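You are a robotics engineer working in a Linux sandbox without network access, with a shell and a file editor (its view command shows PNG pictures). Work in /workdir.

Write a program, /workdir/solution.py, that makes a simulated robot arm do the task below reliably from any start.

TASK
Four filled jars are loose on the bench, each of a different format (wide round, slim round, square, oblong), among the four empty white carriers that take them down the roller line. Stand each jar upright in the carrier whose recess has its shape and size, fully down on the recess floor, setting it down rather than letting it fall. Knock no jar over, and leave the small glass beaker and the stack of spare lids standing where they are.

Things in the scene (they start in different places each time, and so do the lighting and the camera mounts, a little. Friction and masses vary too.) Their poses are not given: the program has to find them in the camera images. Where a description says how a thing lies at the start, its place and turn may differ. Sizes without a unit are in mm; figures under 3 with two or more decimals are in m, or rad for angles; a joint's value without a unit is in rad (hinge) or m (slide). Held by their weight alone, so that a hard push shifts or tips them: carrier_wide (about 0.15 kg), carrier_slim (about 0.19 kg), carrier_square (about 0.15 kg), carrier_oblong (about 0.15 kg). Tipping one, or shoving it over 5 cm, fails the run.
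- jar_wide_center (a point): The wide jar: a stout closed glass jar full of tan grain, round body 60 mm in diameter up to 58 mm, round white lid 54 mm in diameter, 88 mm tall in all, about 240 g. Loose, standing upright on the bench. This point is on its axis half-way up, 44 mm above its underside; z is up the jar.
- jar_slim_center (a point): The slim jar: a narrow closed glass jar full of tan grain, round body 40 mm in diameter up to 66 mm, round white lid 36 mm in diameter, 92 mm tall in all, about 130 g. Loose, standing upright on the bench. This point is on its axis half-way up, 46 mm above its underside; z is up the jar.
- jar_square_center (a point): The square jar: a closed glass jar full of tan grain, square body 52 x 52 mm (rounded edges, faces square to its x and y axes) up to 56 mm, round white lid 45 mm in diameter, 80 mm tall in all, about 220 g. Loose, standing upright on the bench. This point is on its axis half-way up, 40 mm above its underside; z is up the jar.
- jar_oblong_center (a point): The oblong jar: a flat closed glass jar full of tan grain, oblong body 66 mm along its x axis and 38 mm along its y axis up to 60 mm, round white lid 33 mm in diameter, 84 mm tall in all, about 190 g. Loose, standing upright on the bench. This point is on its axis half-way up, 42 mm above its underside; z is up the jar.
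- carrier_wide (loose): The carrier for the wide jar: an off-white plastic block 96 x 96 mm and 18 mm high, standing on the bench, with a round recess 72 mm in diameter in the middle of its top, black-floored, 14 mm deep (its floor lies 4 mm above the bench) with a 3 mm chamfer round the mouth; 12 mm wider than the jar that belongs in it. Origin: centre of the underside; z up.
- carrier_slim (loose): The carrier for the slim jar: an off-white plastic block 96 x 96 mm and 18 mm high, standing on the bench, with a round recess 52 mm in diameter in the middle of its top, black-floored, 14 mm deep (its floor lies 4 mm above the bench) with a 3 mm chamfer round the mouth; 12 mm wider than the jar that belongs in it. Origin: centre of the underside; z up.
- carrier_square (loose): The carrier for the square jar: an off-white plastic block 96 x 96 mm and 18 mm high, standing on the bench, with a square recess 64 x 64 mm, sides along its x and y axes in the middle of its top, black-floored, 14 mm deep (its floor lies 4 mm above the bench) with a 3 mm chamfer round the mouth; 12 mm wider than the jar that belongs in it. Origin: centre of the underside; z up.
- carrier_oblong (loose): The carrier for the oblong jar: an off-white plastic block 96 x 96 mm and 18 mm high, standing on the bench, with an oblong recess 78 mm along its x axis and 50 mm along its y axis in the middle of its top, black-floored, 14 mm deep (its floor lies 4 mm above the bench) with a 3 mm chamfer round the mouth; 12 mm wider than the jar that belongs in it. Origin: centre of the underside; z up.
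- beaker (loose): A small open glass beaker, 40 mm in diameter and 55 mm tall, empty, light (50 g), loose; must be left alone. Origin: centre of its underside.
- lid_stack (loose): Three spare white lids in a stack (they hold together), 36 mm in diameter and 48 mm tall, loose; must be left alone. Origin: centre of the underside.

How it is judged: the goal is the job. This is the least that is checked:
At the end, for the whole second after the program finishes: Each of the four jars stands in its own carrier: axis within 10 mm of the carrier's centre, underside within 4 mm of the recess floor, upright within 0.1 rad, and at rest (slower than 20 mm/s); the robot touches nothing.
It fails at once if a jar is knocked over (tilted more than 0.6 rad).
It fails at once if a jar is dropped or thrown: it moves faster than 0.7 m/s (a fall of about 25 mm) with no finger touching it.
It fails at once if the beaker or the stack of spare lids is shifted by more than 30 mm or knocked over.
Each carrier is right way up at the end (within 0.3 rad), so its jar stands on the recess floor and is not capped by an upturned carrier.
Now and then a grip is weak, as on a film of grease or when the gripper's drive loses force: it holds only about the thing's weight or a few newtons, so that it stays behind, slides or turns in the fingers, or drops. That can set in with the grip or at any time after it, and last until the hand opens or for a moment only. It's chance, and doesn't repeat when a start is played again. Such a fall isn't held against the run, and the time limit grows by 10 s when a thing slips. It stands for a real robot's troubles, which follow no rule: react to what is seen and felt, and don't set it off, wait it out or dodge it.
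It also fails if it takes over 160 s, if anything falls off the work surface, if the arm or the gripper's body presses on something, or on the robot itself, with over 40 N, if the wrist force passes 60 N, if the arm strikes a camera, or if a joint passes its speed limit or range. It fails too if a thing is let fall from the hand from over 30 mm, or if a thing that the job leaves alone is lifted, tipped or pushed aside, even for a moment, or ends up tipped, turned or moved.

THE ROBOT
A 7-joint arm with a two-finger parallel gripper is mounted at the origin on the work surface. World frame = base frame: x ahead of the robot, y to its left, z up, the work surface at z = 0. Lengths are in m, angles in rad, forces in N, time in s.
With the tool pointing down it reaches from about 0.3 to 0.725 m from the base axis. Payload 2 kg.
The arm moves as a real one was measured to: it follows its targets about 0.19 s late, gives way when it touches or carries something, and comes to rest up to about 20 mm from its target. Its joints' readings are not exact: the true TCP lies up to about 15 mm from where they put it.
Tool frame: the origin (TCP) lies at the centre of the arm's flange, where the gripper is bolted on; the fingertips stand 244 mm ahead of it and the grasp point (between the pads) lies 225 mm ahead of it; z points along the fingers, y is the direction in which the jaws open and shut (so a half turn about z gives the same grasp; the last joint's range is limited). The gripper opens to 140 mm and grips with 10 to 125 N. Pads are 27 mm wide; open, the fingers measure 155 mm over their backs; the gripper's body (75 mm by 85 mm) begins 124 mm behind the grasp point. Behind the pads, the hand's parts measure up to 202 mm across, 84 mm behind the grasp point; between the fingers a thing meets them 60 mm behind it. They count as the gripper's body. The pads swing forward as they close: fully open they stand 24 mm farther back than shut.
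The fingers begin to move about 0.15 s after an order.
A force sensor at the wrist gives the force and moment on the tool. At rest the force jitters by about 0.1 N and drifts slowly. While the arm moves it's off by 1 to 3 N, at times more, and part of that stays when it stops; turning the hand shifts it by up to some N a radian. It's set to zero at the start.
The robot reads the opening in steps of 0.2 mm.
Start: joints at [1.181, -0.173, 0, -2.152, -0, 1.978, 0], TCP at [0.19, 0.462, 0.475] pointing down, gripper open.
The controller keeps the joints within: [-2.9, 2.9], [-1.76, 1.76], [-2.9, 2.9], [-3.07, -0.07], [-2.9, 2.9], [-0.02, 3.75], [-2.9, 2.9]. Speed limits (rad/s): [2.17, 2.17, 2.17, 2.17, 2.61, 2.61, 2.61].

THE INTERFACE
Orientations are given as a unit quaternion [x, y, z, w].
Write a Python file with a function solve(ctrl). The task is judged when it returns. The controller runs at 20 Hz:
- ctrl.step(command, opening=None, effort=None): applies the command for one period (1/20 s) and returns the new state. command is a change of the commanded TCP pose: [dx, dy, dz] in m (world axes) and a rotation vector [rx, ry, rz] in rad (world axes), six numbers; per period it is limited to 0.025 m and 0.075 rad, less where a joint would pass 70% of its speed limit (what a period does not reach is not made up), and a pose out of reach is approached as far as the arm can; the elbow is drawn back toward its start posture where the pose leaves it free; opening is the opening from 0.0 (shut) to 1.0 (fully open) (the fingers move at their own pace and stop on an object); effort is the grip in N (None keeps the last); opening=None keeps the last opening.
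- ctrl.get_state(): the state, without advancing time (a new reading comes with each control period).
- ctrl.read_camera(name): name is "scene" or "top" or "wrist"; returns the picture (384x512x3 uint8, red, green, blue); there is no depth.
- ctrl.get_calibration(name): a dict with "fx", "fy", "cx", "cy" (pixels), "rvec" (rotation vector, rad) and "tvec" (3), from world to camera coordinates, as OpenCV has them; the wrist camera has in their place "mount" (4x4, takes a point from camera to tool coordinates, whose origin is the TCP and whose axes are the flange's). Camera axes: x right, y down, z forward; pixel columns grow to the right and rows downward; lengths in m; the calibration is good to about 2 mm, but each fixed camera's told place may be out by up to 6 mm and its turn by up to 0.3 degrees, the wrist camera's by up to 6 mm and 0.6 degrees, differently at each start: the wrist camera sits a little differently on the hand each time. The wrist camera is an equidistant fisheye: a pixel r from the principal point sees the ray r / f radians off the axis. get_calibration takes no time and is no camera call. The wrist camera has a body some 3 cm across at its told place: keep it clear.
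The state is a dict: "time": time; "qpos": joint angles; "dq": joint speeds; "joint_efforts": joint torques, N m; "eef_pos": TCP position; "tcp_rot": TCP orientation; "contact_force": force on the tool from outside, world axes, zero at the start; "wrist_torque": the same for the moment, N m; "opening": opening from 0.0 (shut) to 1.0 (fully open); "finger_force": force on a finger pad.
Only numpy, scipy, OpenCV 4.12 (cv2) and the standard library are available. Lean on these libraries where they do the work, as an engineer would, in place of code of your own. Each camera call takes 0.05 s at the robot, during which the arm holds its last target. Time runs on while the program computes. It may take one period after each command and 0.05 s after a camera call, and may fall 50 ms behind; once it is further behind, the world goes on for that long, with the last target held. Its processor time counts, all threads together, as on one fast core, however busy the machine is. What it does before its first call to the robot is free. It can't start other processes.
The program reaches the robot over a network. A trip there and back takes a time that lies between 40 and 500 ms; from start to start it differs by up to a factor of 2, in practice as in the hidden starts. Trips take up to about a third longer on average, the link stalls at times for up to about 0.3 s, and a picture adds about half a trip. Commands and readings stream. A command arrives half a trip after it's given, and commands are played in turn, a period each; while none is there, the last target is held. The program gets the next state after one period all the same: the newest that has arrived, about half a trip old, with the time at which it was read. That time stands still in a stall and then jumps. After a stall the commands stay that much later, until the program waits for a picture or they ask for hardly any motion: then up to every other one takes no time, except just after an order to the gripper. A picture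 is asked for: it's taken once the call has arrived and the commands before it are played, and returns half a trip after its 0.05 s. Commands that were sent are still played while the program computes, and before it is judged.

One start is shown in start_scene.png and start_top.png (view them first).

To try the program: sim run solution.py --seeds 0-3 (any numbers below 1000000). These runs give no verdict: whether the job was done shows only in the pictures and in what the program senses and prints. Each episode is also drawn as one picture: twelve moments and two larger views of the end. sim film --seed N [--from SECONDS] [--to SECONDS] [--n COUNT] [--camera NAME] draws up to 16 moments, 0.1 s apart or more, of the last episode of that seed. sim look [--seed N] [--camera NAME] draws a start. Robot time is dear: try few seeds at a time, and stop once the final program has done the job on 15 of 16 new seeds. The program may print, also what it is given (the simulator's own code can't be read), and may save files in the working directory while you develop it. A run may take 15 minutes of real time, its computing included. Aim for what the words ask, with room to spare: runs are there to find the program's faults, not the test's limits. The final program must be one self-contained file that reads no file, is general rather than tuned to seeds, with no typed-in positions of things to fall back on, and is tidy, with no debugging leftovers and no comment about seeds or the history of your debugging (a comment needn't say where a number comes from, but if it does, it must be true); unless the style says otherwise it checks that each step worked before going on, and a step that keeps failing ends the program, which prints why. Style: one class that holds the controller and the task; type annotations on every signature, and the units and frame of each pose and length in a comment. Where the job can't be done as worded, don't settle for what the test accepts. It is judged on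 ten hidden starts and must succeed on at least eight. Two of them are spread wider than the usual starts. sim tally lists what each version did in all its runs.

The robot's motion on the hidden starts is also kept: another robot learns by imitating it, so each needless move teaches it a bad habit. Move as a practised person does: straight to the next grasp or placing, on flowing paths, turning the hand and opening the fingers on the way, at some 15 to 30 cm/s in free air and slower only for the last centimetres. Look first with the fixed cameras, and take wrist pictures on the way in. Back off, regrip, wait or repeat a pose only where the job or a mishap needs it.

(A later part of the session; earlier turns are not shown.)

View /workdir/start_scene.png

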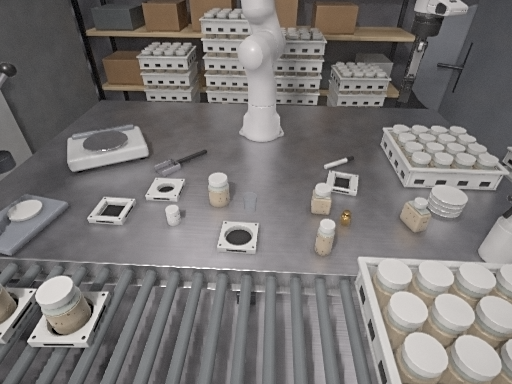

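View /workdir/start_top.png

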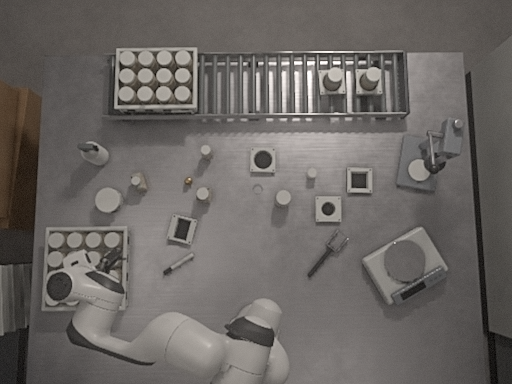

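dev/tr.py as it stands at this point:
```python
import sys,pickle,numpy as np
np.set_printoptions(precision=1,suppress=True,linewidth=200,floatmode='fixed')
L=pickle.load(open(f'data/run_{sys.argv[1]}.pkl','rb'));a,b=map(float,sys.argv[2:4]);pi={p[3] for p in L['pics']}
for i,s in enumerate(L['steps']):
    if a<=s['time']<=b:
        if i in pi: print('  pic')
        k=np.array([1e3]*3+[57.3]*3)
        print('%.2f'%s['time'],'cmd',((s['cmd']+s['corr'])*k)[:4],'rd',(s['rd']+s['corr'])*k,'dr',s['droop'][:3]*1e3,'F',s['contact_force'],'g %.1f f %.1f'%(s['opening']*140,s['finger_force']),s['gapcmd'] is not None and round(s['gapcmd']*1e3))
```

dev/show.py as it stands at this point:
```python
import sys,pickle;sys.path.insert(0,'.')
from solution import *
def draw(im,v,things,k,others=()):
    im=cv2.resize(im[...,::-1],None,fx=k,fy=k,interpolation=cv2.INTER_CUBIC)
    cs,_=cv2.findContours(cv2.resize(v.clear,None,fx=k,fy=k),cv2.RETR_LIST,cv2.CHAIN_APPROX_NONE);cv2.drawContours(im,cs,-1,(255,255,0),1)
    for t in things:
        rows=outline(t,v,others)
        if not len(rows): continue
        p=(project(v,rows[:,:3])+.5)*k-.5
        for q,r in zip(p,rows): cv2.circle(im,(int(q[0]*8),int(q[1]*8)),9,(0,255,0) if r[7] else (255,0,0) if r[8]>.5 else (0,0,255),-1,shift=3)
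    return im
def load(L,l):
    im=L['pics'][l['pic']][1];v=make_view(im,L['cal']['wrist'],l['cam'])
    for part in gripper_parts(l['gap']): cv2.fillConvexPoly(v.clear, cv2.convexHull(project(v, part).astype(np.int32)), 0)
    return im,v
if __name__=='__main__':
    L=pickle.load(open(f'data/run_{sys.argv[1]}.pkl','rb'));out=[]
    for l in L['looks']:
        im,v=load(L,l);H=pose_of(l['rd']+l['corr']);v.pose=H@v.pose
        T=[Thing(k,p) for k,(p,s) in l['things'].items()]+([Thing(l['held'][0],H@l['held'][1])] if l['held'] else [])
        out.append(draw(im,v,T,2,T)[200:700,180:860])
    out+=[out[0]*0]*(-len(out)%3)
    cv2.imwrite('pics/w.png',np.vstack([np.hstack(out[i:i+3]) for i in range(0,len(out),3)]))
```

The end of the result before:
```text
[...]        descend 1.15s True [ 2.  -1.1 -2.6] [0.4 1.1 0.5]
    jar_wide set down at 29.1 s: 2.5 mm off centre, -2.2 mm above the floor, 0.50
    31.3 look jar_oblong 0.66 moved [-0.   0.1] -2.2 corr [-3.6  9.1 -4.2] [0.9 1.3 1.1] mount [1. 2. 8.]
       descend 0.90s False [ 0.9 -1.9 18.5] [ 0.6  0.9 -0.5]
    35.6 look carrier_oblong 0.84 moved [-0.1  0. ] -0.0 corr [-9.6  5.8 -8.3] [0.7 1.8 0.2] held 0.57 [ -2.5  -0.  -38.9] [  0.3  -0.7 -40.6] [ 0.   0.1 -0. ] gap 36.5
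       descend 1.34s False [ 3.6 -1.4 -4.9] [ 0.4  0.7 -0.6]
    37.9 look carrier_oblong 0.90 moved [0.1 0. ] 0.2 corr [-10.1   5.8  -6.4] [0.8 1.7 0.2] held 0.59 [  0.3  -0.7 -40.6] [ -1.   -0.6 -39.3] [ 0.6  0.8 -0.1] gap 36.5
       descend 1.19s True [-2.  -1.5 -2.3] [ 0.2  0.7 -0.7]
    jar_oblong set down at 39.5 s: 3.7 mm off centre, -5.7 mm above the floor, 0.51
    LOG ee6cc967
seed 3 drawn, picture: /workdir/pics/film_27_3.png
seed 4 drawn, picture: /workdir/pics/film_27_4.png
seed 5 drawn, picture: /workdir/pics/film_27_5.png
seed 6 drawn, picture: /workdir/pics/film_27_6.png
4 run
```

```bash
cd /workdir; python3 dev/tr.py 3 4.7 6.2;echo; python3 dev/tr.py 3 26.6 27.8; echo; python3 dev/tr.py 6 15.7 19.3; echo; python3 dev/tr.py 6 36.3 37.5; python3 dev/show.py 6
```

View /workdir/pics/w.png

```text
4.73 cmd [354.2 252.3  40.0   7.3] rd [352.6 249.4  39.7   8.7   0.3  -0.6] dr [2.6 1.7 1.3] F [-2.9 -2.3 14.2] g 51.8 f 11.9 0
4.78 cmd [354.2 252.3  40.0   7.3] rd [353.5 250.0  40.6   8.7   0.2  -0.5] dr [2.6 1.7 1.3] F [ 0.3 -0.3 -1.1] g 49.9 f 40.3 0
4.83 cmd [354.2 252.3  40.3   7.3] rd [353.3 249.7  40.2   8.7   0.2  -0.6] dr [ 5.2 -3.1  4.0] F [-0.1 -0.0 -1.2] g 50.2 f 40.5 False
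4.88 cmd [354.2 252.3  41.8   7.3] rd [353.4 249.6  40.2   8.7   0.2  -0.6] dr [ 5.2 -3.1  4.0] F [-0.4 -0.1  0.6] g 50.2 f 40.6 False
4.93 cmd [354.2 252.3  45.3   7.3] rd [353.4 249.6  40.2   8.7   0.2  -0.6] dr [ 5.2 -3.1  4.0] F [-0.3  0.0  0.1] g 49.9 f 41.0 False
4.98 cmd [354.2 252.3  51.1   7.3] rd [353.4 249.6  40.2   8.6   0.2  -0.6] dr [ 5.2 -3.1  4.0] F [-0.5 -0.0 -0.2] g 49.9 f 41.5 False
5.03 cmd [354.2 252.3  58.9   7.3] rd [353.4 249.6  40.2   8.6   0.2  -0.6] dr [ 5.2 -3.1  4.0] F [-0.2 -0.2 -1.3] g 51.5 f 9.5 False
5.08 cmd [354.2 252.3  58.9   7.3] rd [353.4 249.5  40.2   8.6   0.2  -0.6] dr [ 5.2 -3.1  4.0] F [-0.4 -0.5 -0.9] g 51.5 f 7.8 False
5.13 cmd [354.2 252.3  58.9   7.3] rd [353.4 249.5  40.2   8.6   0.2  -0.6] dr [ 5.2 -3.1  4.0] F [-0.3 -0.4 -0.9] g 51.5 f 7.3 False
5.18 cmd [354.2 252.3  58.9   7.3] rd [353.6 249.6  40.5   8.6   0.2  -0.6] dr [ 5.2 -3.1  4.0] F [-0.4 -0.6 -1.8] g 51.5 f 7.2 False
5.23 cmd [354.2 252.3  58.9   7.3] rd [354.3 250.1  41.7   8.6   0.0  -0.5] dr [ 5.2 -3.1  4.0] F [-0.2 -1.1 -1.6] g 51.5 f 7.0 False
5.28 cmd [354.1 252.4  56.4   7.2] rd [355.2 250.6  43.6   8.6  -0.1  -0.3] dr [ 4.7 -2.6  4.0] F [ 0.1 -1.0 -1.7] g 51.5 f 6.7 False
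5.33 cmd [353.9 252.7  51.8   7.1] rd [355.9 251.0  45.5   8.6  -0.3  -0.2] dr [ 4.2 -2.2  4.1] F [ 0.3 -1.0 -0.8] g 51.5 f 6.3 False
5.38 cmd [353.5 252.9  48.0   7.0] rd [356.5 251.3  47.3   8.6  -0.4  -0.1] dr [ 3.7 -1.9  4.2] F [ 0.4 -1.4 -0.7] g 51.5 f 6.0 False
5.43 cmd [353.1 253.2  45.3   6.9] rd [356.9 251.4  48.7   8.5  -0.5  -0.0] dr [ 3.1 -1.6  4.6] F [ 0.1 -1.3 -0.4] g 51.5 f 5.7 False
5.48 cmd [352.7 253.4  44.5   6.8] rd [357.3 251.6  49.4   8.5  -0.5   0.0] dr [ 2.6 -1.4  5.6] F [ 0.3 -1.2  0.0] g 51.5 f 5.5 False
5.53 cmd [352.2 253.6  43.2   6.7] rd [357.3 251.6  49.4   8.5  -0.5   0.0] dr [ 2.1 -1.2  5.9] F [ 0.8 -0.8 -0.9] g 51.5 f 5.7 False
5.58 cmd [351.8 253.8  42.0   6.6] rd [357.2 251.6  49.4   8.5  -0.5  -0.0] dr [ 1.6 -1.0  5.9] F [ 0.7 -1.2  0.3] g 51.5 f 6.9 False
5.63 cmd [351.3 254.0  40.7   6.5] rd [357.1 251.6  49.2   8.4  -0.5  -0.0] dr [ 1.2 -0.9  5.9] F [ 0.8 -1.2  0.3] g 51.5 f 7.2 False
5.68 cmd [350.9 254.2  39.5   6.4] rd [356.7 251.6  48.8   8.4  -0.5  -0.1] dr [ 0.8 -0.7  5.9] F [ 0.6 -1.1  0.6] g 51.5 f 7.3 False
5.73 cmd [350.9 254.2  44.0   6.4] rd [356.0 251.5  48.1   8.3  -0.4  -0.1] dr [ 0.5 -0.5  2.0] F [ 0.7 -1.1  1.0] g 51.5 f 7.5 70
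5.78 cmd [350.9 254.2  48.5   6.4] rd [355.2 251.4  47.2   8.2  -0.3  -0.2] dr [ 0.5 -0.5  2.0] F [ 1.0 -1.2  0.5] g 51.5 f 7.7 70
5.83 cmd [350.9 254.2  50.8   6.4] rd [354.2 251.3  46.2   8.1  -0.2  -0.3] dr [ 0.5 -0.5  2.0] F [ 0.9 -1.1  0.5] g 51.5 f 8.0 70
5.88 cmd [350.9 254.2  50.8   6.4] rd [353.3 251.2  45.2   8.1  -0.1  -0.4] dr [ 0.5 -0.5  2.0] F [ 0.2 -0.6 -0.3] g 51.5 f 8.2 70
5.93 cmd [350.9 254.2  51.1   6.4] rd [352.8 251.3  44.8   8.0  -0.1  -0.4] dr [ 0.5 -0.5  2.0] F [ 0.2 -0.6 -1.0] g 52.4 f 0.0 False
5.98 cmd [350.9 254.2  52.7   6.4] rd [352.6 251.6  44.8   8.0  -0.1  -0.4] dr [ 0.5 -0.5  2.0] F [ 0.2 -0.4  0.0] g 63.6 f 0.0 False
6.03 cmd [350.9 254.2  56.3   6.4] rd [352.4 251.9  44.8   7.9  -0.1  -0.4] dr [ 0.5 -0.5  2.0] F [ 0.2 -0.3 -0.2] g 69.3 f 0.0 False
6.08 cmd [350.9 254.2  62.3   6.4] rd [352.2 252.2  44.8   7.9  -0.1  -0.4] dr [ 0.5 -0.5  2.0] F [ 0.0 -0.4 -0.9] g 69.5 f 0.0 False
6.13 cmd [350.9 254.2  70.3   6.4] rd [352.1 252.3  44.8   7.9  -0.1  -0.4] dr [ 0.5 -0.5  2.0] F [ 0.0 -0.4 -0.4] g 69.5 f 0.0 False
6.18 cmd [350.9 254.2  79.5   6.4] rd [352.1 252.4  44.9   7.9  -0.1  -0.4] dr [ 0.5 -0.5  2.0] F [ 0.1 -0.5 -0.6] g 69.5 f 0.0 False

26.61 cmd [474.1 152.0  41.5  11.7] rd [471.4 153.3  40.9  12.5   0.8   0.7] dr [4.4 0.9 2.5] F [ 0.6 -0.8 -0.9] g 36.3 f 40.4 0
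26.66 cmd [474.1 152.0  41.8  11.7] rd [471.1 153.4  40.6  12.5   0.9   0.7] dr [4.9 3.5 4.0] F [ 0.4 -0.4 -2.2] g 36.3 f 40.5 False
26.71 cmd [474.1 152.0  43.3  11.7] rd [470.9 153.4  40.4  12.5   0.9   0.7] dr [4.9 3.5 4.0] F [ 0.7 -0.5  0.4] g 36.3 f 40.7 False
26.76 cmd [474.1 152.0  46.7  11.7] rd [470.9 153.4  40.4  12.5   0.9   0.6] dr [4.9 3.5 4.0] F [ 0.4 -0.5  0.1] g 36.3 f 40.7 False
26.81 cmd [474.1 152.0  52.3  11.7] rd [470.9 153.4  40.4  12.5   0.9   0.6] dr [4.9 3.5 4.0] F [ 0.1 -0.4  1.1] g 36.3 f 40.8 False
26.86 cmd [474.1 152.0  59.9  11.7] rd [470.9 153.4  40.4  12.5   0.9   0.6] dr [4.9 3.5 4.0] F [ 0.4 -0.4 -0.3] g 36.9 f 24.9 False
26.91 cmd [474.1 152.0  59.9  11.7] rd [470.9 153.3  40.4  12.5   0.9   0.6] dr [4.9 3.5 4.0] F [ 0.3 -0.4 -0.2] g 37.2 f 19.6 False
26.96 cmd [474.1 152.0  59.9  11.7] rd [471.0 153.3  40.4  12.5   0.9   0.6] dr [4.9 3.5 4.0] F [ 0.4 -0.7 -1.4] g 37.2 f 19.0 False
27.01 cmd [474.1 152.0  59.9  11.7] rd [471.1 153.3  40.7  12.5   0.8   0.6] dr [4.9 3.5 4.0] F [-0.1 -0.6 -2.5] g 37.2 f 18.8 False
27.06 cmd [474.1 152.0  59.9  11.7] rd [471.7 153.4  41.7  12.5   0.7   0.6] dr [4.9 3.5 4.0] F [ 0.3 -1.0 -2.5] g 37.2 f 18.4 False
27.11 cmd [474.0 151.9  57.4  11.6] rd [472.7 153.5  43.3  12.5   0.5   0.6] dr [4.7 3.0 4.0] F [ 0.2 -0.8 -2.4] g 37.2 f 17.7 False
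27.16 cmd [473.9 151.7  52.6  11.6] rd [473.7 153.7  45.2  12.5   0.3   0.7] dr [4.4 2.6 4.1] F [-0.1 -1.2 -2.0] g 37.2 f 16.9 False
27.21 cmd [473.7 151.4  48.7  11.5] rd [474.6 153.8  46.8  12.5   0.1   0.7] dr [4.0 2.3 4.2] F [-0.1 -0.8 -2.0] g 37.2 f 16.3 False
27.26 cmd [473.4 151.1  45.7  11.4] rd [475.3 154.0  48.1  12.5   0.0   0.7] dr [3.6 1.9 4.8] F [-0.4 -0.7 -1.9] g 37.2 f 15.8 False
27.31 cmd [473.1 150.8  44.9  11.4] rd [475.7 154.1  48.8  12.5  -0.1   0.7] dr [3.2 1.5 6.0] F [-0.4 -0.8 -1.2] g 37.2 f 15.6 False
27.36 cmd [472.7 150.5  43.6  11.3] rd [475.6 154.1  48.7  12.6  -0.1   0.7] dr [2.7 1.2 6.4] F [-0.2 -0.6 -1.0] g 37.2 f 15.7 False
27.41 cmd [472.4 150.2  42.4  11.2] rd [475.6 154.1  48.7  12.5  -0.1   0.7] dr [2.3 0.9 6.4] F [-0.3 -0.3  0.3] g 37.2 f 15.8 False
27.46 cmd [472.0 149.9  41.1  11.2] rd [475.6 154.1  48.7  12.5  -0.1   0.7] dr [2.0 0.6 6.4] F [-0.1 -0.1  0.6] g 37.2 f 17.3 False
27.51 cmd [472.0 149.9  45.0  11.2] rd [475.5 154.1  48.7  12.5  -0.1   0.7] dr [2.0 0.6 2.0] F [0.2 0.2 1.2] g 36.9 f 18.4 55
27.56 cmd [472.0 149.9  48.8  11.2] rd [475.5 154.0  48.6  12.4  -0.1   0.7] dr [2.0 0.6 2.0] F [0.4 0.3 1.0] g 36.9 f 18.4 55
27.61 cmd [472.0 149.9  50.7  11.2] rd [475.2 153.9  48.4  12.4  -0.0   0.7] dr [2.0 0.6 2.0] F [0.9 0.1 1.4] g 36.9 f 18.5 55
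27.66 cmd [472.0 149.9  50.7  11.2] rd [474.9 153.6  48.1  12.3   0.0   0.7] dr [2.0 0.6 2.0] F [ 0.3 -0.2  1.1] g 36.9 f 18.7 55
27.71 cmd [472.0 149.9  51.1  11.2] rd [474.7 153.4  48.0  12.3   0.0   0.7] dr [2.0 0.6 2.0] F [ 0.5 -0.8 -0.6] g 37.8 f 4.3 False
27.76 cmd [472.0 149.9  52.6  11.2] rd [474.6 153.1  47.8  12.3   0.0   0.6] dr [2.0 0.6 2.0] F [-0.1 -1.1 -0.6] g 49.0 f 0.0 False

15.70 cmd [ 567.8 -435.0   98.1    0.1] rd [ 554.9 -432.8  110.6   -1.0    1.0   -0.5] dr [ 4.8 -3.6  4.0] F [ 0.6 -1.4 -1.6] g 37.8 f 39.5 False
  pic
15.94 cmd [ 572.8 -433.7   92.9    0.3] rd [ 563.8 -427.8   84.4   -0.4    1.8    0.2] dr [ 5.3 -3.7  4.2] F [ 0.5 -1.4 -2.3] g 37.8 f 39.5 False
15.99 cmd [ 571.3 -434.2   87.9    0.4] rd [ 564.5 -427.5   84.4   -0.4    1.7    0.2] dr [ 5.8 -3.9  5.0] F [ 0.8 -1.3 -2.2] g 37.8 f 39.5 False
16.03 cmd [ 570.3 -434.6   83.4    0.4] rd [ 565.1 -427.6   85.0   -0.4    1.7    0.2] dr [ 6.1 -4.0  6.1] F [ 0.8 -1.6 -1.4] g 37.8 f 39.5 False
16.09 cmd [ 569.7 -434.9   79.9    0.5] rd [ 566.0 -428.3   86.1   -0.4    1.5    0.1] dr [ 6.4 -4.2  6.9] F [ 0.4 -0.9 -0.7] g 37.8 f 39.5 False
16.14 cmd [ 569.3 -435.1   77.8    0.6] rd [ 566.6 -429.1   86.5   -0.4    1.4    0.0] dr [ 6.6 -4.2  7.3] F [ 0.5 -1.3 -0.7] g 37.8 f 39.5 False
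16.18 cmd [ 569.0 -435.3   76.8    0.6] rd [ 567.1 -429.9   86.4   -0.4    1.3   -0.0] dr [ 6.6 -4.2  7.4] F [ 1.0 -1.5 -0.5] g 37.8 f 39.5 False
16.24 cmd [ 568.9 -435.4   76.3    0.7] rd [ 567.5 -431.5   85.5   -0.5    1.0   -0.1] dr [ 6.6 -4.2  7.4] F [ 0.7 -1.7 -0.2] g 37.8 f 39.5 False
16.29 cmd [ 568.7 -435.4   76.0    0.7] rd [ 567.4 -432.7   83.6   -0.5    0.9   -0.2] dr [ 6.5 -4.0  7.4] F [ 0.8 -2.1 -0.9] g 37.8 f 39.5 False
16.34 cmd [ 568.6 -435.3   75.9    0.8] rd [ 566.8 -433.6   81.1   -0.4    0.8   -0.2] dr [ 6.3 -3.8  7.4] F [ 0.5 -1.9 -1.1] g 37.8 f 39.5 False
16.38 cmd [ 568.4 -435.2   75.8    0.8] rd [ 566.2 -434.2   78.8   -0.4    0.7   -0.2] dr [ 6.1 -3.6  7.3] F [ 0.7 -1.7 -1.0] g 37.8 f 39.5 False
16.43 cmd [ 568.2 -435.1   75.7    0.9] rd [ 565.4 -434.6   76.1   -0.4    0.7   -0.1] dr [ 5.9 -3.3  7.2] F [ 1.0 -1.5 -1.6] g 37.8 f 39.5 False
16.49 cmd [ 568.0 -434.9   75.5    0.9] rd [ 564.8 -434.8   73.7   -0.4    0.7   -0.1] dr [ 5.7 -3.1  7.0] F [ 0.9 -1.4 -1.6] g 37.8 f 39.5 False
16.54 cmd [ 567.8 -434.7   75.3    1.0] rd [ 564.5 -434.8   72.2   -0.3    0.6    0.0] dr [ 5.6 -2.8  6.6] F [ 0.7 -1.7 -1.7] g 37.8 f 39.5 False
16.58 cmd [ 567.7 -434.5   74.9    1.0] rd [ 564.4 -434.6   71.5   -0.3    0.6    0.0] dr [ 5.5 -2.6  6.2] F [ 0.7 -1.2 -1.9] g 37.8 f 39.5 False
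16.63 cmd [ 567.5 -434.3   74.6    1.0] rd [ 564.6 -434.3   71.0   -0.3    0.5    0.1] dr [ 5.4 -2.5  5.9] F [ 1.0 -1.6 -1.7] g 37.8 f 39.5 False
16.68 cmd [ 567.4 -434.1   74.3    1.1] rd [ 564.9 -434.1   70.8   -0.2    0.5    0.1] dr [ 5.2 -2.3  5.7] F [ 0.9 -1.5 -1.3] g 37.8 f 39.5 False
16.73 cmd [ 567.2 -434.0   74.1    1.1] rd [ 565.3 -433.8   70.7   -0.2    0.4    0.1] dr [ 5.1 -2.2  5.5] F [ 1.1 -1.7 -1.4] g 37.8 f 39.5 False
16.79 cmd [ 567.1 -433.9   74.0    1.1] rd [ 565.8 -433.5   70.5   -0.2    0.4    0.2] dr [ 4.9 -2.1  5.4] F [ 1.1 -1.6 -1.3] g 37.8 f 39.5 False
16.83 cmd [ 566.9 -433.7   73.8    1.2] rd [ 566.0 -433.2   70.3   -0.1    0.3    0.2] dr [ 4.6 -2.1  5.3] F [ 0.7 -1.6 -1.2] g 37.8 f 39.5 False
16.89 cmd [ 566.7 -433.7   73.7    1.2] rd [ 566.3 -432.8   70.0   -0.1    0.3    0.2] dr [ 4.4 -2.0  5.2] F [ 1.0 -1.5 -1.2] g 37.8 f 39.5 False
16.94 cmd [ 566.5 -433.6   73.6    1.2] rd [ 566.4 -432.6   69.6   -0.1    0.2    0.3] dr [ 4.1 -2.0  5.2] F [ 0.8 -1.6 -1.2] g 37.8 f 39.5 False
16.98 cmd [ 566.2 -433.5   73.6    1.3] rd [ 566.5 -432.4   69.3   -0.1    0.2    0.3] dr [ 3.8 -2.0  5.1] F [ 0.9 -1.6 -1.4] g 37.8 f 39.5 False
17.04 cmd [ 566.0 -433.5   73.5    1.3] rd [ 566.6 -432.1   68.9   -0.0    0.2    0.3] dr [ 3.6 -1.9  5.1] F [ 0.7 -1.8 -1.5] g 37.8 f 39.5 False
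17.05 cmd [ 565.7 -433.4   73.5    1.3] rd [ 566.6 -432.1   68.8   -0.0    0.2    0.3] dr [ 3.3 -1.9  5.1] F [ 0.8 -1.6 -1.3] g 37.8 f 39.5 False
17.05 cmd [ 565.5 -433.4   73.5    1.3] rd [ 566.6 -432.1   68.8   -0.0    0.2    0.3] dr [ 3.1 -1.9  5.1] F [ 0.8 -1.6 -1.3] g 37.8 f 39.5 False
17.05 cmd [ 565.2 -433.4   73.5    1.3] rd [ 566.6 -432.1   68.8   -0.0    0.2    0.3] dr [ 2.8 -1.9  5.1] F [ 0.8 -1.6 -1.3] g 37.8 f 39.5 False
17.24 cmd [ 565.0 -433.4   73.5    1.4] rd [ 566.5 -431.6   67.7    0.0    0.1    0.5] dr [ 2.6 -1.9  5.1] F [ 0.8 -1.3 -1.2] g 37.8 f 39.5 False
17.28 cmd [ 564.8 -433.4   73.6    1.4] rd [ 566.5 -431.5   67.5    0.0    0.1    0.5] dr [ 2.4 -1.9  5.3] F [ 0.5 -1.4 -1.4] g 37.8 f 39.5 False
17.34 cmd [ 564.5 -433.3   73.7    1.4] rd [ 566.4 -431.5   67.3    0.0    0.1    0.5] dr [ 2.1 -1.9  5.5] F [ 0.6 -1.3 -1.4] g 37.8 f 39.5 False
17.39 cmd [ 564.3 -433.3   73.9    1.4] rd [ 566.4 -431.5   67.2    0.0    0.1    0.5] dr [ 1.9 -1.9  5.6] F [ 0.7 -1.1 -1.3] g 37.8 f 39.5 False
17.43 cmd [ 564.1 -433.3   74.0    1.4] rd [ 566.4 -431.5   67.2    0.1    0.0    0.5] dr [ 1.7 -1.9  5.7] F [ 0.8 -1.2 -1.5] g 37.8 f 39.5 False
17.48 cmd [ 563.8 -433.3   74.1    1.4] rd [ 566.4 -431.5   67.1    0.1    0.0    0.5] dr [ 1.4 -1.9  5.8] F [ 0.9 -1.3 -1.4] g 37.8 f 39.5 False
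17.53 cmd [ 563.6 -433.3   74.2    1.5] rd [ 566.5 -431.4   67.0    0.1    0.0    0.6] dr [ 1.2 -1.9  6.0] F [ 1.1 -1.2 -1.4] g 37.8 f 39.5 False
17.59 cmd [ 563.4 -433.3   74.3    1.5] rd [ 566.5 -431.3   66.8    0.1   -0.0    0.6] dr [ 1.0 -1.9  6.1] F [ 0.8 -1.2 -1.3] g 37.8 f 39.5 False
17.64 cmd [ 563.1 -433.3   74.5    1.5] rd [ 566.5 -431.3   66.7    0.1   -0.0    0.6] dr [ 0.7 -1.9  6.2] F [ 0.5 -1.3 -1.4] g 37.8 f 39.5 False
17.68 cmd [ 562.9 -433.3   74.6    1.5] rd [ 566.5 -431.3   66.6    0.1   -0.1    0.6] dr [ 0.5 -1.9  6.4] F [ 0.7 -1.0 -1.8] g 37.8 f 39.5 False
17.74 cmd [ 562.6 -433.3   74.8    1.5] rd [ 566.4 -431.3   66.5    0.1   -0.1    0.7] dr [ 0.2 -1.9  6.6] F [ 0.6 -1.4 -1.3] g 37.8 f 39.5 False
17.79 cmd [ 562.4 -433.3   75.0    1.5] rd [ 566.4 -431.3   66.4    0.1   -0.1    0.7] dr [ 0.0 -2.0  6.8] F [ 0.7 -1.4 -1.5] g 37.8 f 39.5 False
17.84 cmd [ 562.2 -433.4   75.2    1.5] rd [ 566.3 -431.3   66.3    0.1   -0.1    0.7] dr [-0.2 -2.0  7.0] F [ 0.6 -1.3 -1.5] g 37.8 f 39.5 False
17.89 cmd [ 561.9 -433.4   75.4    1.5] rd [ 566.3 -431.3   66.2    0.1   -0.1    0.7] dr [-0.5 -2.0  7.2] F [ 0.9 -1.4 -1.5] g 37.8 f 39.5 False
17.93 cmd [ 561.7 -433.4   73.1    1.6] rd [ 566.2 -431.4   66.2    0.1   -0.1    0.8] dr [-0.7 -2.0  7.4] F [ 0.8 -1.5 -1.5] g 37.8 f 39.5 False
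17.98 cmd [ 561.5 -433.4   68.2    1.6] rd [ 566.2 -431.5   66.1    0.1   -0.1    0.8] dr [-0.9 -2.0  7.5] F [ 0.6 -1.2 -1.4] g 37.8 f 39.5 False
18.04 cmd [ 561.2 -433.4   64.0    1.6] rd [ 566.1 -431.6   66.1    0.2   -0.2    0.8] dr [-1.1 -2.0  7.7] F [ 0.8 -1.4 -1.5] g 37.8 f 39.5 False
18.09 cmd [ 561.0 -433.4   60.6    1.6] rd [ 566.0 -431.7   66.0    0.2   -0.2    0.8] dr [-1.3 -1.9  7.9] F [ 0.6 -1.3 -1.6] g 37.8 f 39.5 False
18.13 cmd [ 560.8 -433.3   58.6    1.6] rd [ 565.9 -431.9   66.0    0.2   -0.2    0.8] dr [-1.5 -1.9  8.2] F [ 0.7 -1.3 -1.5] g 37.8 f 39.5 False
18.18 cmd [ 560.6 -433.3   57.3    1.6] rd [ 565.8 -432.0   66.0    0.2   -0.2    0.8] dr [-1.7 -1.9  8.3] F [ 0.9 -1.3 -1.5] g 37.8 f 39.5 False
18.23 cmd [ 560.4 -433.3   56.1    1.6] rd [ 565.7 -432.1   65.9    0.2   -0.2    0.8] dr [-1.9 -1.8  8.3] F [ 0.7 -1.2 -1.1] g 37.8 f 39.5 False
18.28 cmd [ 560.2 -433.3   54.8    1.6] rd [ 565.7 -432.2   65.4    0.2   -0.2    0.8] dr [-2.1 -1.8  8.3] F [ 0.9 -1.4 -0.6] g 37.8 f 39.5 False
18.34 cmd [ 560.0 -433.2   53.6    1.6] rd [ 565.5 -432.3   64.0    0.2   -0.2    0.7] dr [-2.3 -1.7  8.2] F [ 0.5 -2.1 -0.7] g 37.8 f 39.5 False
18.39 cmd [ 559.8 -433.2   52.3    1.6] rd [ 565.0 -432.1   62.0    0.2   -0.3    0.7] dr [-2.5 -1.7  8.1] F [ 1.1 -1.6 -0.6] g 37.8 f 39.5 False
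18.44 cmd [ 559.6 -433.1   51.1    1.6] rd [ 564.2 -431.7   59.5    0.2   -0.3    0.7] dr [-2.6 -1.6  7.9] F [ 1.0 -1.6 -1.2] g 37.8 f 39.5 False
18.48 cmd [ 559.5 -433.1   49.8    1.6] rd [ 563.4 -431.2   57.3    0.2   -0.2    0.7] dr [-2.7 -1.6  7.6] F [ 0.8 -1.8 -1.4] g 37.8 f 39.5 False
18.54 cmd [ 559.4 -433.1   48.6    1.6] rd [ 562.2 -430.6   54.5    0.3   -0.2    0.8] dr [-2.7 -1.7  7.3] F [ 0.6 -1.2 -1.5] g 37.8 f 39.5 False
18.59 cmd [ 559.3 -433.1   47.3    1.6] rd [ 561.4 -430.1   52.6    0.3   -0.1    0.8] dr [-2.6 -1.8  7.0] F [ 1.0 -1.3 -1.3] g 37.8 f 39.5 False
18.64 cmd [ 559.3 -433.2   46.1    1.6] rd [ 560.8 -429.7   51.0    0.3   -0.1    0.8] dr [-2.5 -1.9  6.7] F [ 0.5 -1.4 -1.4] g 37.8 f 39.5 False
18.69 cmd [ 559.4 -433.3   44.8    1.6] rd [ 560.4 -429.5   49.7    0.3   -0.1    0.8] dr [-2.4 -2.0  6.4] F [ 0.9 -1.4 -1.2] g 37.8 f 39.5 False
18.73 cmd [ 559.5 -433.4   43.6    1.6] rd [ 560.2 -429.3   48.8    0.3   -0.1    0.8] dr [-2.2 -2.2  6.2] F [ 1.1 -1.6 -1.2] g 37.8 f 39.5 False
18.79 cmd [ 559.5 -433.5   42.3    1.6] rd [ 559.9 -429.1   47.7    0.3   -0.1    0.8] dr [-2.1 -2.3  6.0] F [ 0.8 -1.6 -0.9] g 37.8 f 39.5 False
18.83 cmd [ 559.7 -433.6   41.1    1.6] rd [ 559.7 -429.0   47.0    0.3   -0.1    0.8] dr [-1.9 -2.5  5.7] F [ 0.7 -1.4 -1.3] g 37.8 f 39.5 False
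18.89 cmd [ 559.8 -433.7   39.8    1.6] rd [ 559.4 -428.8   46.0    0.3   -0.2    0.8] dr [-1.8 -2.6  5.5] F [ 0.6 -1.6 -1.4] g 37.8 f 39.5 False
18.93 cmd [ 559.9 -433.9   38.6    1.6] rd [ 559.2 -428.7   45.3    0.3   -0.2    0.8] dr [-1.6 -2.8  5.3] F [ 0.6 -1.6 -1.2] g 37.8 f 39.5 False
18.99 cmd [ 559.9 -433.9   38.9    1.6] rd [ 558.9 -428.6   44.3    0.3   -0.2    0.8] dr [ 4.8 -3.7  4.0] F [ 0.7 -1.4 -1.0] g 37.8 f 39.5 False
19.04 cmd [ 559.9 -433.9   40.5    1.6] rd [ 559.0 -428.6   43.7    0.3   -0.2    0.8] dr [ 4.8 -3.7  4.0] F [ 0.3 -0.4  2.7] g 37.8 f 39.8 False
19.08 cmd [ 559.9 -433.9   44.2    1.6] rd [ 559.0 -428.6   43.6    0.4   -0.2    0.8] dr [ 4.8 -3.7  4.0] F [-0.0 -0.7  3.1] g 37.8 f 39.8 False
19.14 cmd [ 560.0 -433.9   50.4    1.6] rd [ 559.0 -428.5   43.6    0.4   -0.2    0.8] dr [ 4.8 -3.7  4.0] F [ 0.0 -0.4  2.9] g 37.8 f 39.8 False
19.19 cmd [ 560.2 -433.9   58.6    1.6] rd [ 559.0 -428.5   43.6    0.4   -0.2    0.8] dr [ 4.8 -3.7  4.0] F [ 0.1 -0.6  3.1] g 37.8 f 39.8 False
19.23 cmd [ 560.7 -434.0   68.1    1.5] rd [ 559.0 -428.5   43.6    0.4   -0.2    0.8] dr [ 4.8 -3.7  4.0] F [ 0.1 -0.5  3.2] g 37.8 f 39.8 False
19.29 cmd [ 561.3 -434.1   78.0    1.4] rd [ 559.0 -428.5   43.6    0.4   -0.2    0.8] dr [ 4.8 -3.7  4.0] F [ 0.0 -0.4  3.4] g 37.8 f 39.8 False

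36.34 cmd [656.2 211.0  51.9  -9.2] rd [651.4 206.7  62.2  -8.2   0.8  -0.4] dr [7.1 2.1 7.3] F [ 0.9 -1.8 -2.1] g 36.5 f 40.7 False
36.38 cmd [656.1 211.1  50.7  -9.2] rd [652.0 206.7  59.8  -8.2   0.7  -0.4] dr [6.9 2.3 7.3] F [ 0.8 -1.8 -1.6] g 36.5 f 40.7 False
36.44 cmd [655.9 211.2  49.4  -9.2] rd [652.5 206.7  56.1  -8.2   0.7  -0.4] dr [6.7 2.4 7.3] F [ 0.7 -1.4 -1.7] g 36.5 f 40.7 False
36.49 cmd [655.7 211.4  48.2  -9.3] rd [652.8 206.7  52.9  -8.1   0.7  -0.4] dr [6.4 2.5 7.2] F [ 0.8 -1.7 -2.3] g 36.5 f 40.7 False
36.53 cmd [655.5 211.5  46.9  -9.3] rd [652.9 206.7  50.5  -8.1   0.7  -0.5] dr [6.2 2.7 7.2] F [ 1.0 -1.9 -2.4] g 36.5 f 40.7 False
36.59 cmd [655.3 211.6  45.7  -9.3] rd [652.9 206.6  47.7  -8.1   0.7  -0.5] dr [5.9 2.8 7.1] F [ 0.8 -1.8 -2.9] g 36.5 f 40.7 False
36.64 cmd [655.1 211.7  44.4  -9.4] rd [653.0 206.7  45.8  -8.1   0.7  -0.6] dr [5.7 2.9 7.0] F [ 1.2 -1.8 -2.0] g 36.5 f 40.7 False
36.69 cmd [654.9 211.9  43.2  -9.4] rd [653.0 206.8  44.3  -8.1   0.7  -0.6] dr [5.5 3.1 6.9] F [ 1.1 -1.8 -2.1] g 36.5 f 40.7 False
36.73 cmd [654.6 212.0  41.9  -9.4] rd [652.9 207.0  43.3  -8.2   0.7  -0.6] dr [5.2 3.2 6.9] F [ 1.1 -1.5 -2.2] g 36.5 f 40.7 False
36.78 cmd [654.4 212.1  40.7  -9.5] rd [652.9 207.2  42.3  -8.2   0.7  -0.6] dr [5.0 3.3 6.8] F [ 0.8 -1.5 -1.9] g 36.5 f 40.7 False
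36.84 cmd [654.2 212.2  39.4  -9.5] rd [652.8 207.4  41.3  -8.2   0.7  -0.6] dr [4.8 3.4 6.8] F [ 0.9 -1.8 -1.9] g 36.5 f 40.7 False
36.88 cmd [654.0 212.3  38.2  -9.5] rd [652.6 207.5  40.6  -8.2   0.7  -0.6] dr [4.6 3.4 6.7] F [ 0.7 -1.4 -2.4] g 36.5 f 40.7 False
36.93 cmd [653.8 212.4  36.9  -9.5] rd [652.5 207.7  39.7  -8.2   0.7  -0.6] dr [4.5 3.5 6.6] F [ 0.4 -1.4 -2.0] g 36.5 f 40.7 False
36.99 cmd [653.8 212.4  37.3  -9.5] rd [652.2 207.9  38.9  -8.3   0.7  -0.6] dr [5.7 1.8 4.0] F [-0.3 -3.3  0.5] g 36.5 f 40.8 False
37.04 cmd [653.8 212.3  38.8  -9.5] rd [652.5 208.1  38.8  -8.3   0.6  -0.6] dr [5.7 1.8 4.0] F [-0.4 -2.6  1.2] g 36.5 f 40.9 False
37.09 cmd [653.9 212.2  42.4  -9.4] rd [652.4 208.1  38.8  -8.3   0.6  -0.6] dr [5.7 1.8 4.0] F [-0.8 -2.2  3.5] g 36.5 f 41.1 False
37.14 cmd [654.0 212.1  48.4  -9.3] rd [652.4 208.1  38.8  -8.3   0.6  -0.6] dr [5.7 1.8 4.0] F [-1.1 -2.4  5.2] g 36.5 f 41.4 False
37.19 cmd [654.1 211.9  56.5  -9.2] rd [652.4 208.2  38.8  -8.3   0.6  -0.6] dr [5.7 1.8 4.0] F [-0.9 -2.4  4.6] g 36.5 f 41.4 False
37.23 cmd [654.2 211.7  65.7  -9.1] rd [652.4 208.2  38.8  -8.3   0.6  -0.6] dr [5.7 1.8 4.0] F [-0.5 -2.3  3.1] g 36.5 f 41.2 False
37.29 cmd [654.3 211.5  75.1  -8.9] rd [652.5 208.2  38.9  -8.4   0.6  -0.6] dr [5.7 1.8 4.0] F [ 0.6 -2.1  0.2] g 36.5 f 40.9 False
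37.34 cmd [654.4 211.3  84.0  -8.8] rd [652.5 208.2  39.1  -8.4   0.6  -0.6] dr [5.7 1.8 4.0] F [ 1.0 -1.8 -2.5] g 36.5 f 40.7 False
37.39 cmd [654.5 211.1  91.8  -8.7] rd [652.7 208.4  39.7  -8.5   0.5  -0.6] dr [5.7 1.8 4.0] F [ 0.4 -1.8 -3.6] g 36.5 f 40.7 False
37.44 cmd [654.6 211.0  97.5  -8.6] rd [653.6 208.7  41.6  -8.5   0.4  -0.5] dr [5.7 1.8 4.0] F [ 0.7 -2.1 -3.6] g 36.5 f 40.7 False
37.49 cmd [654.6 211.0 100.6  -8.6] rd [655.3 209.2  45.6  -8.6   0.1  -0.4] dr [5.7 1.8 4.0] F [ 0.6 -2.0 -3.8] g 36.5 f 40.7 False
```

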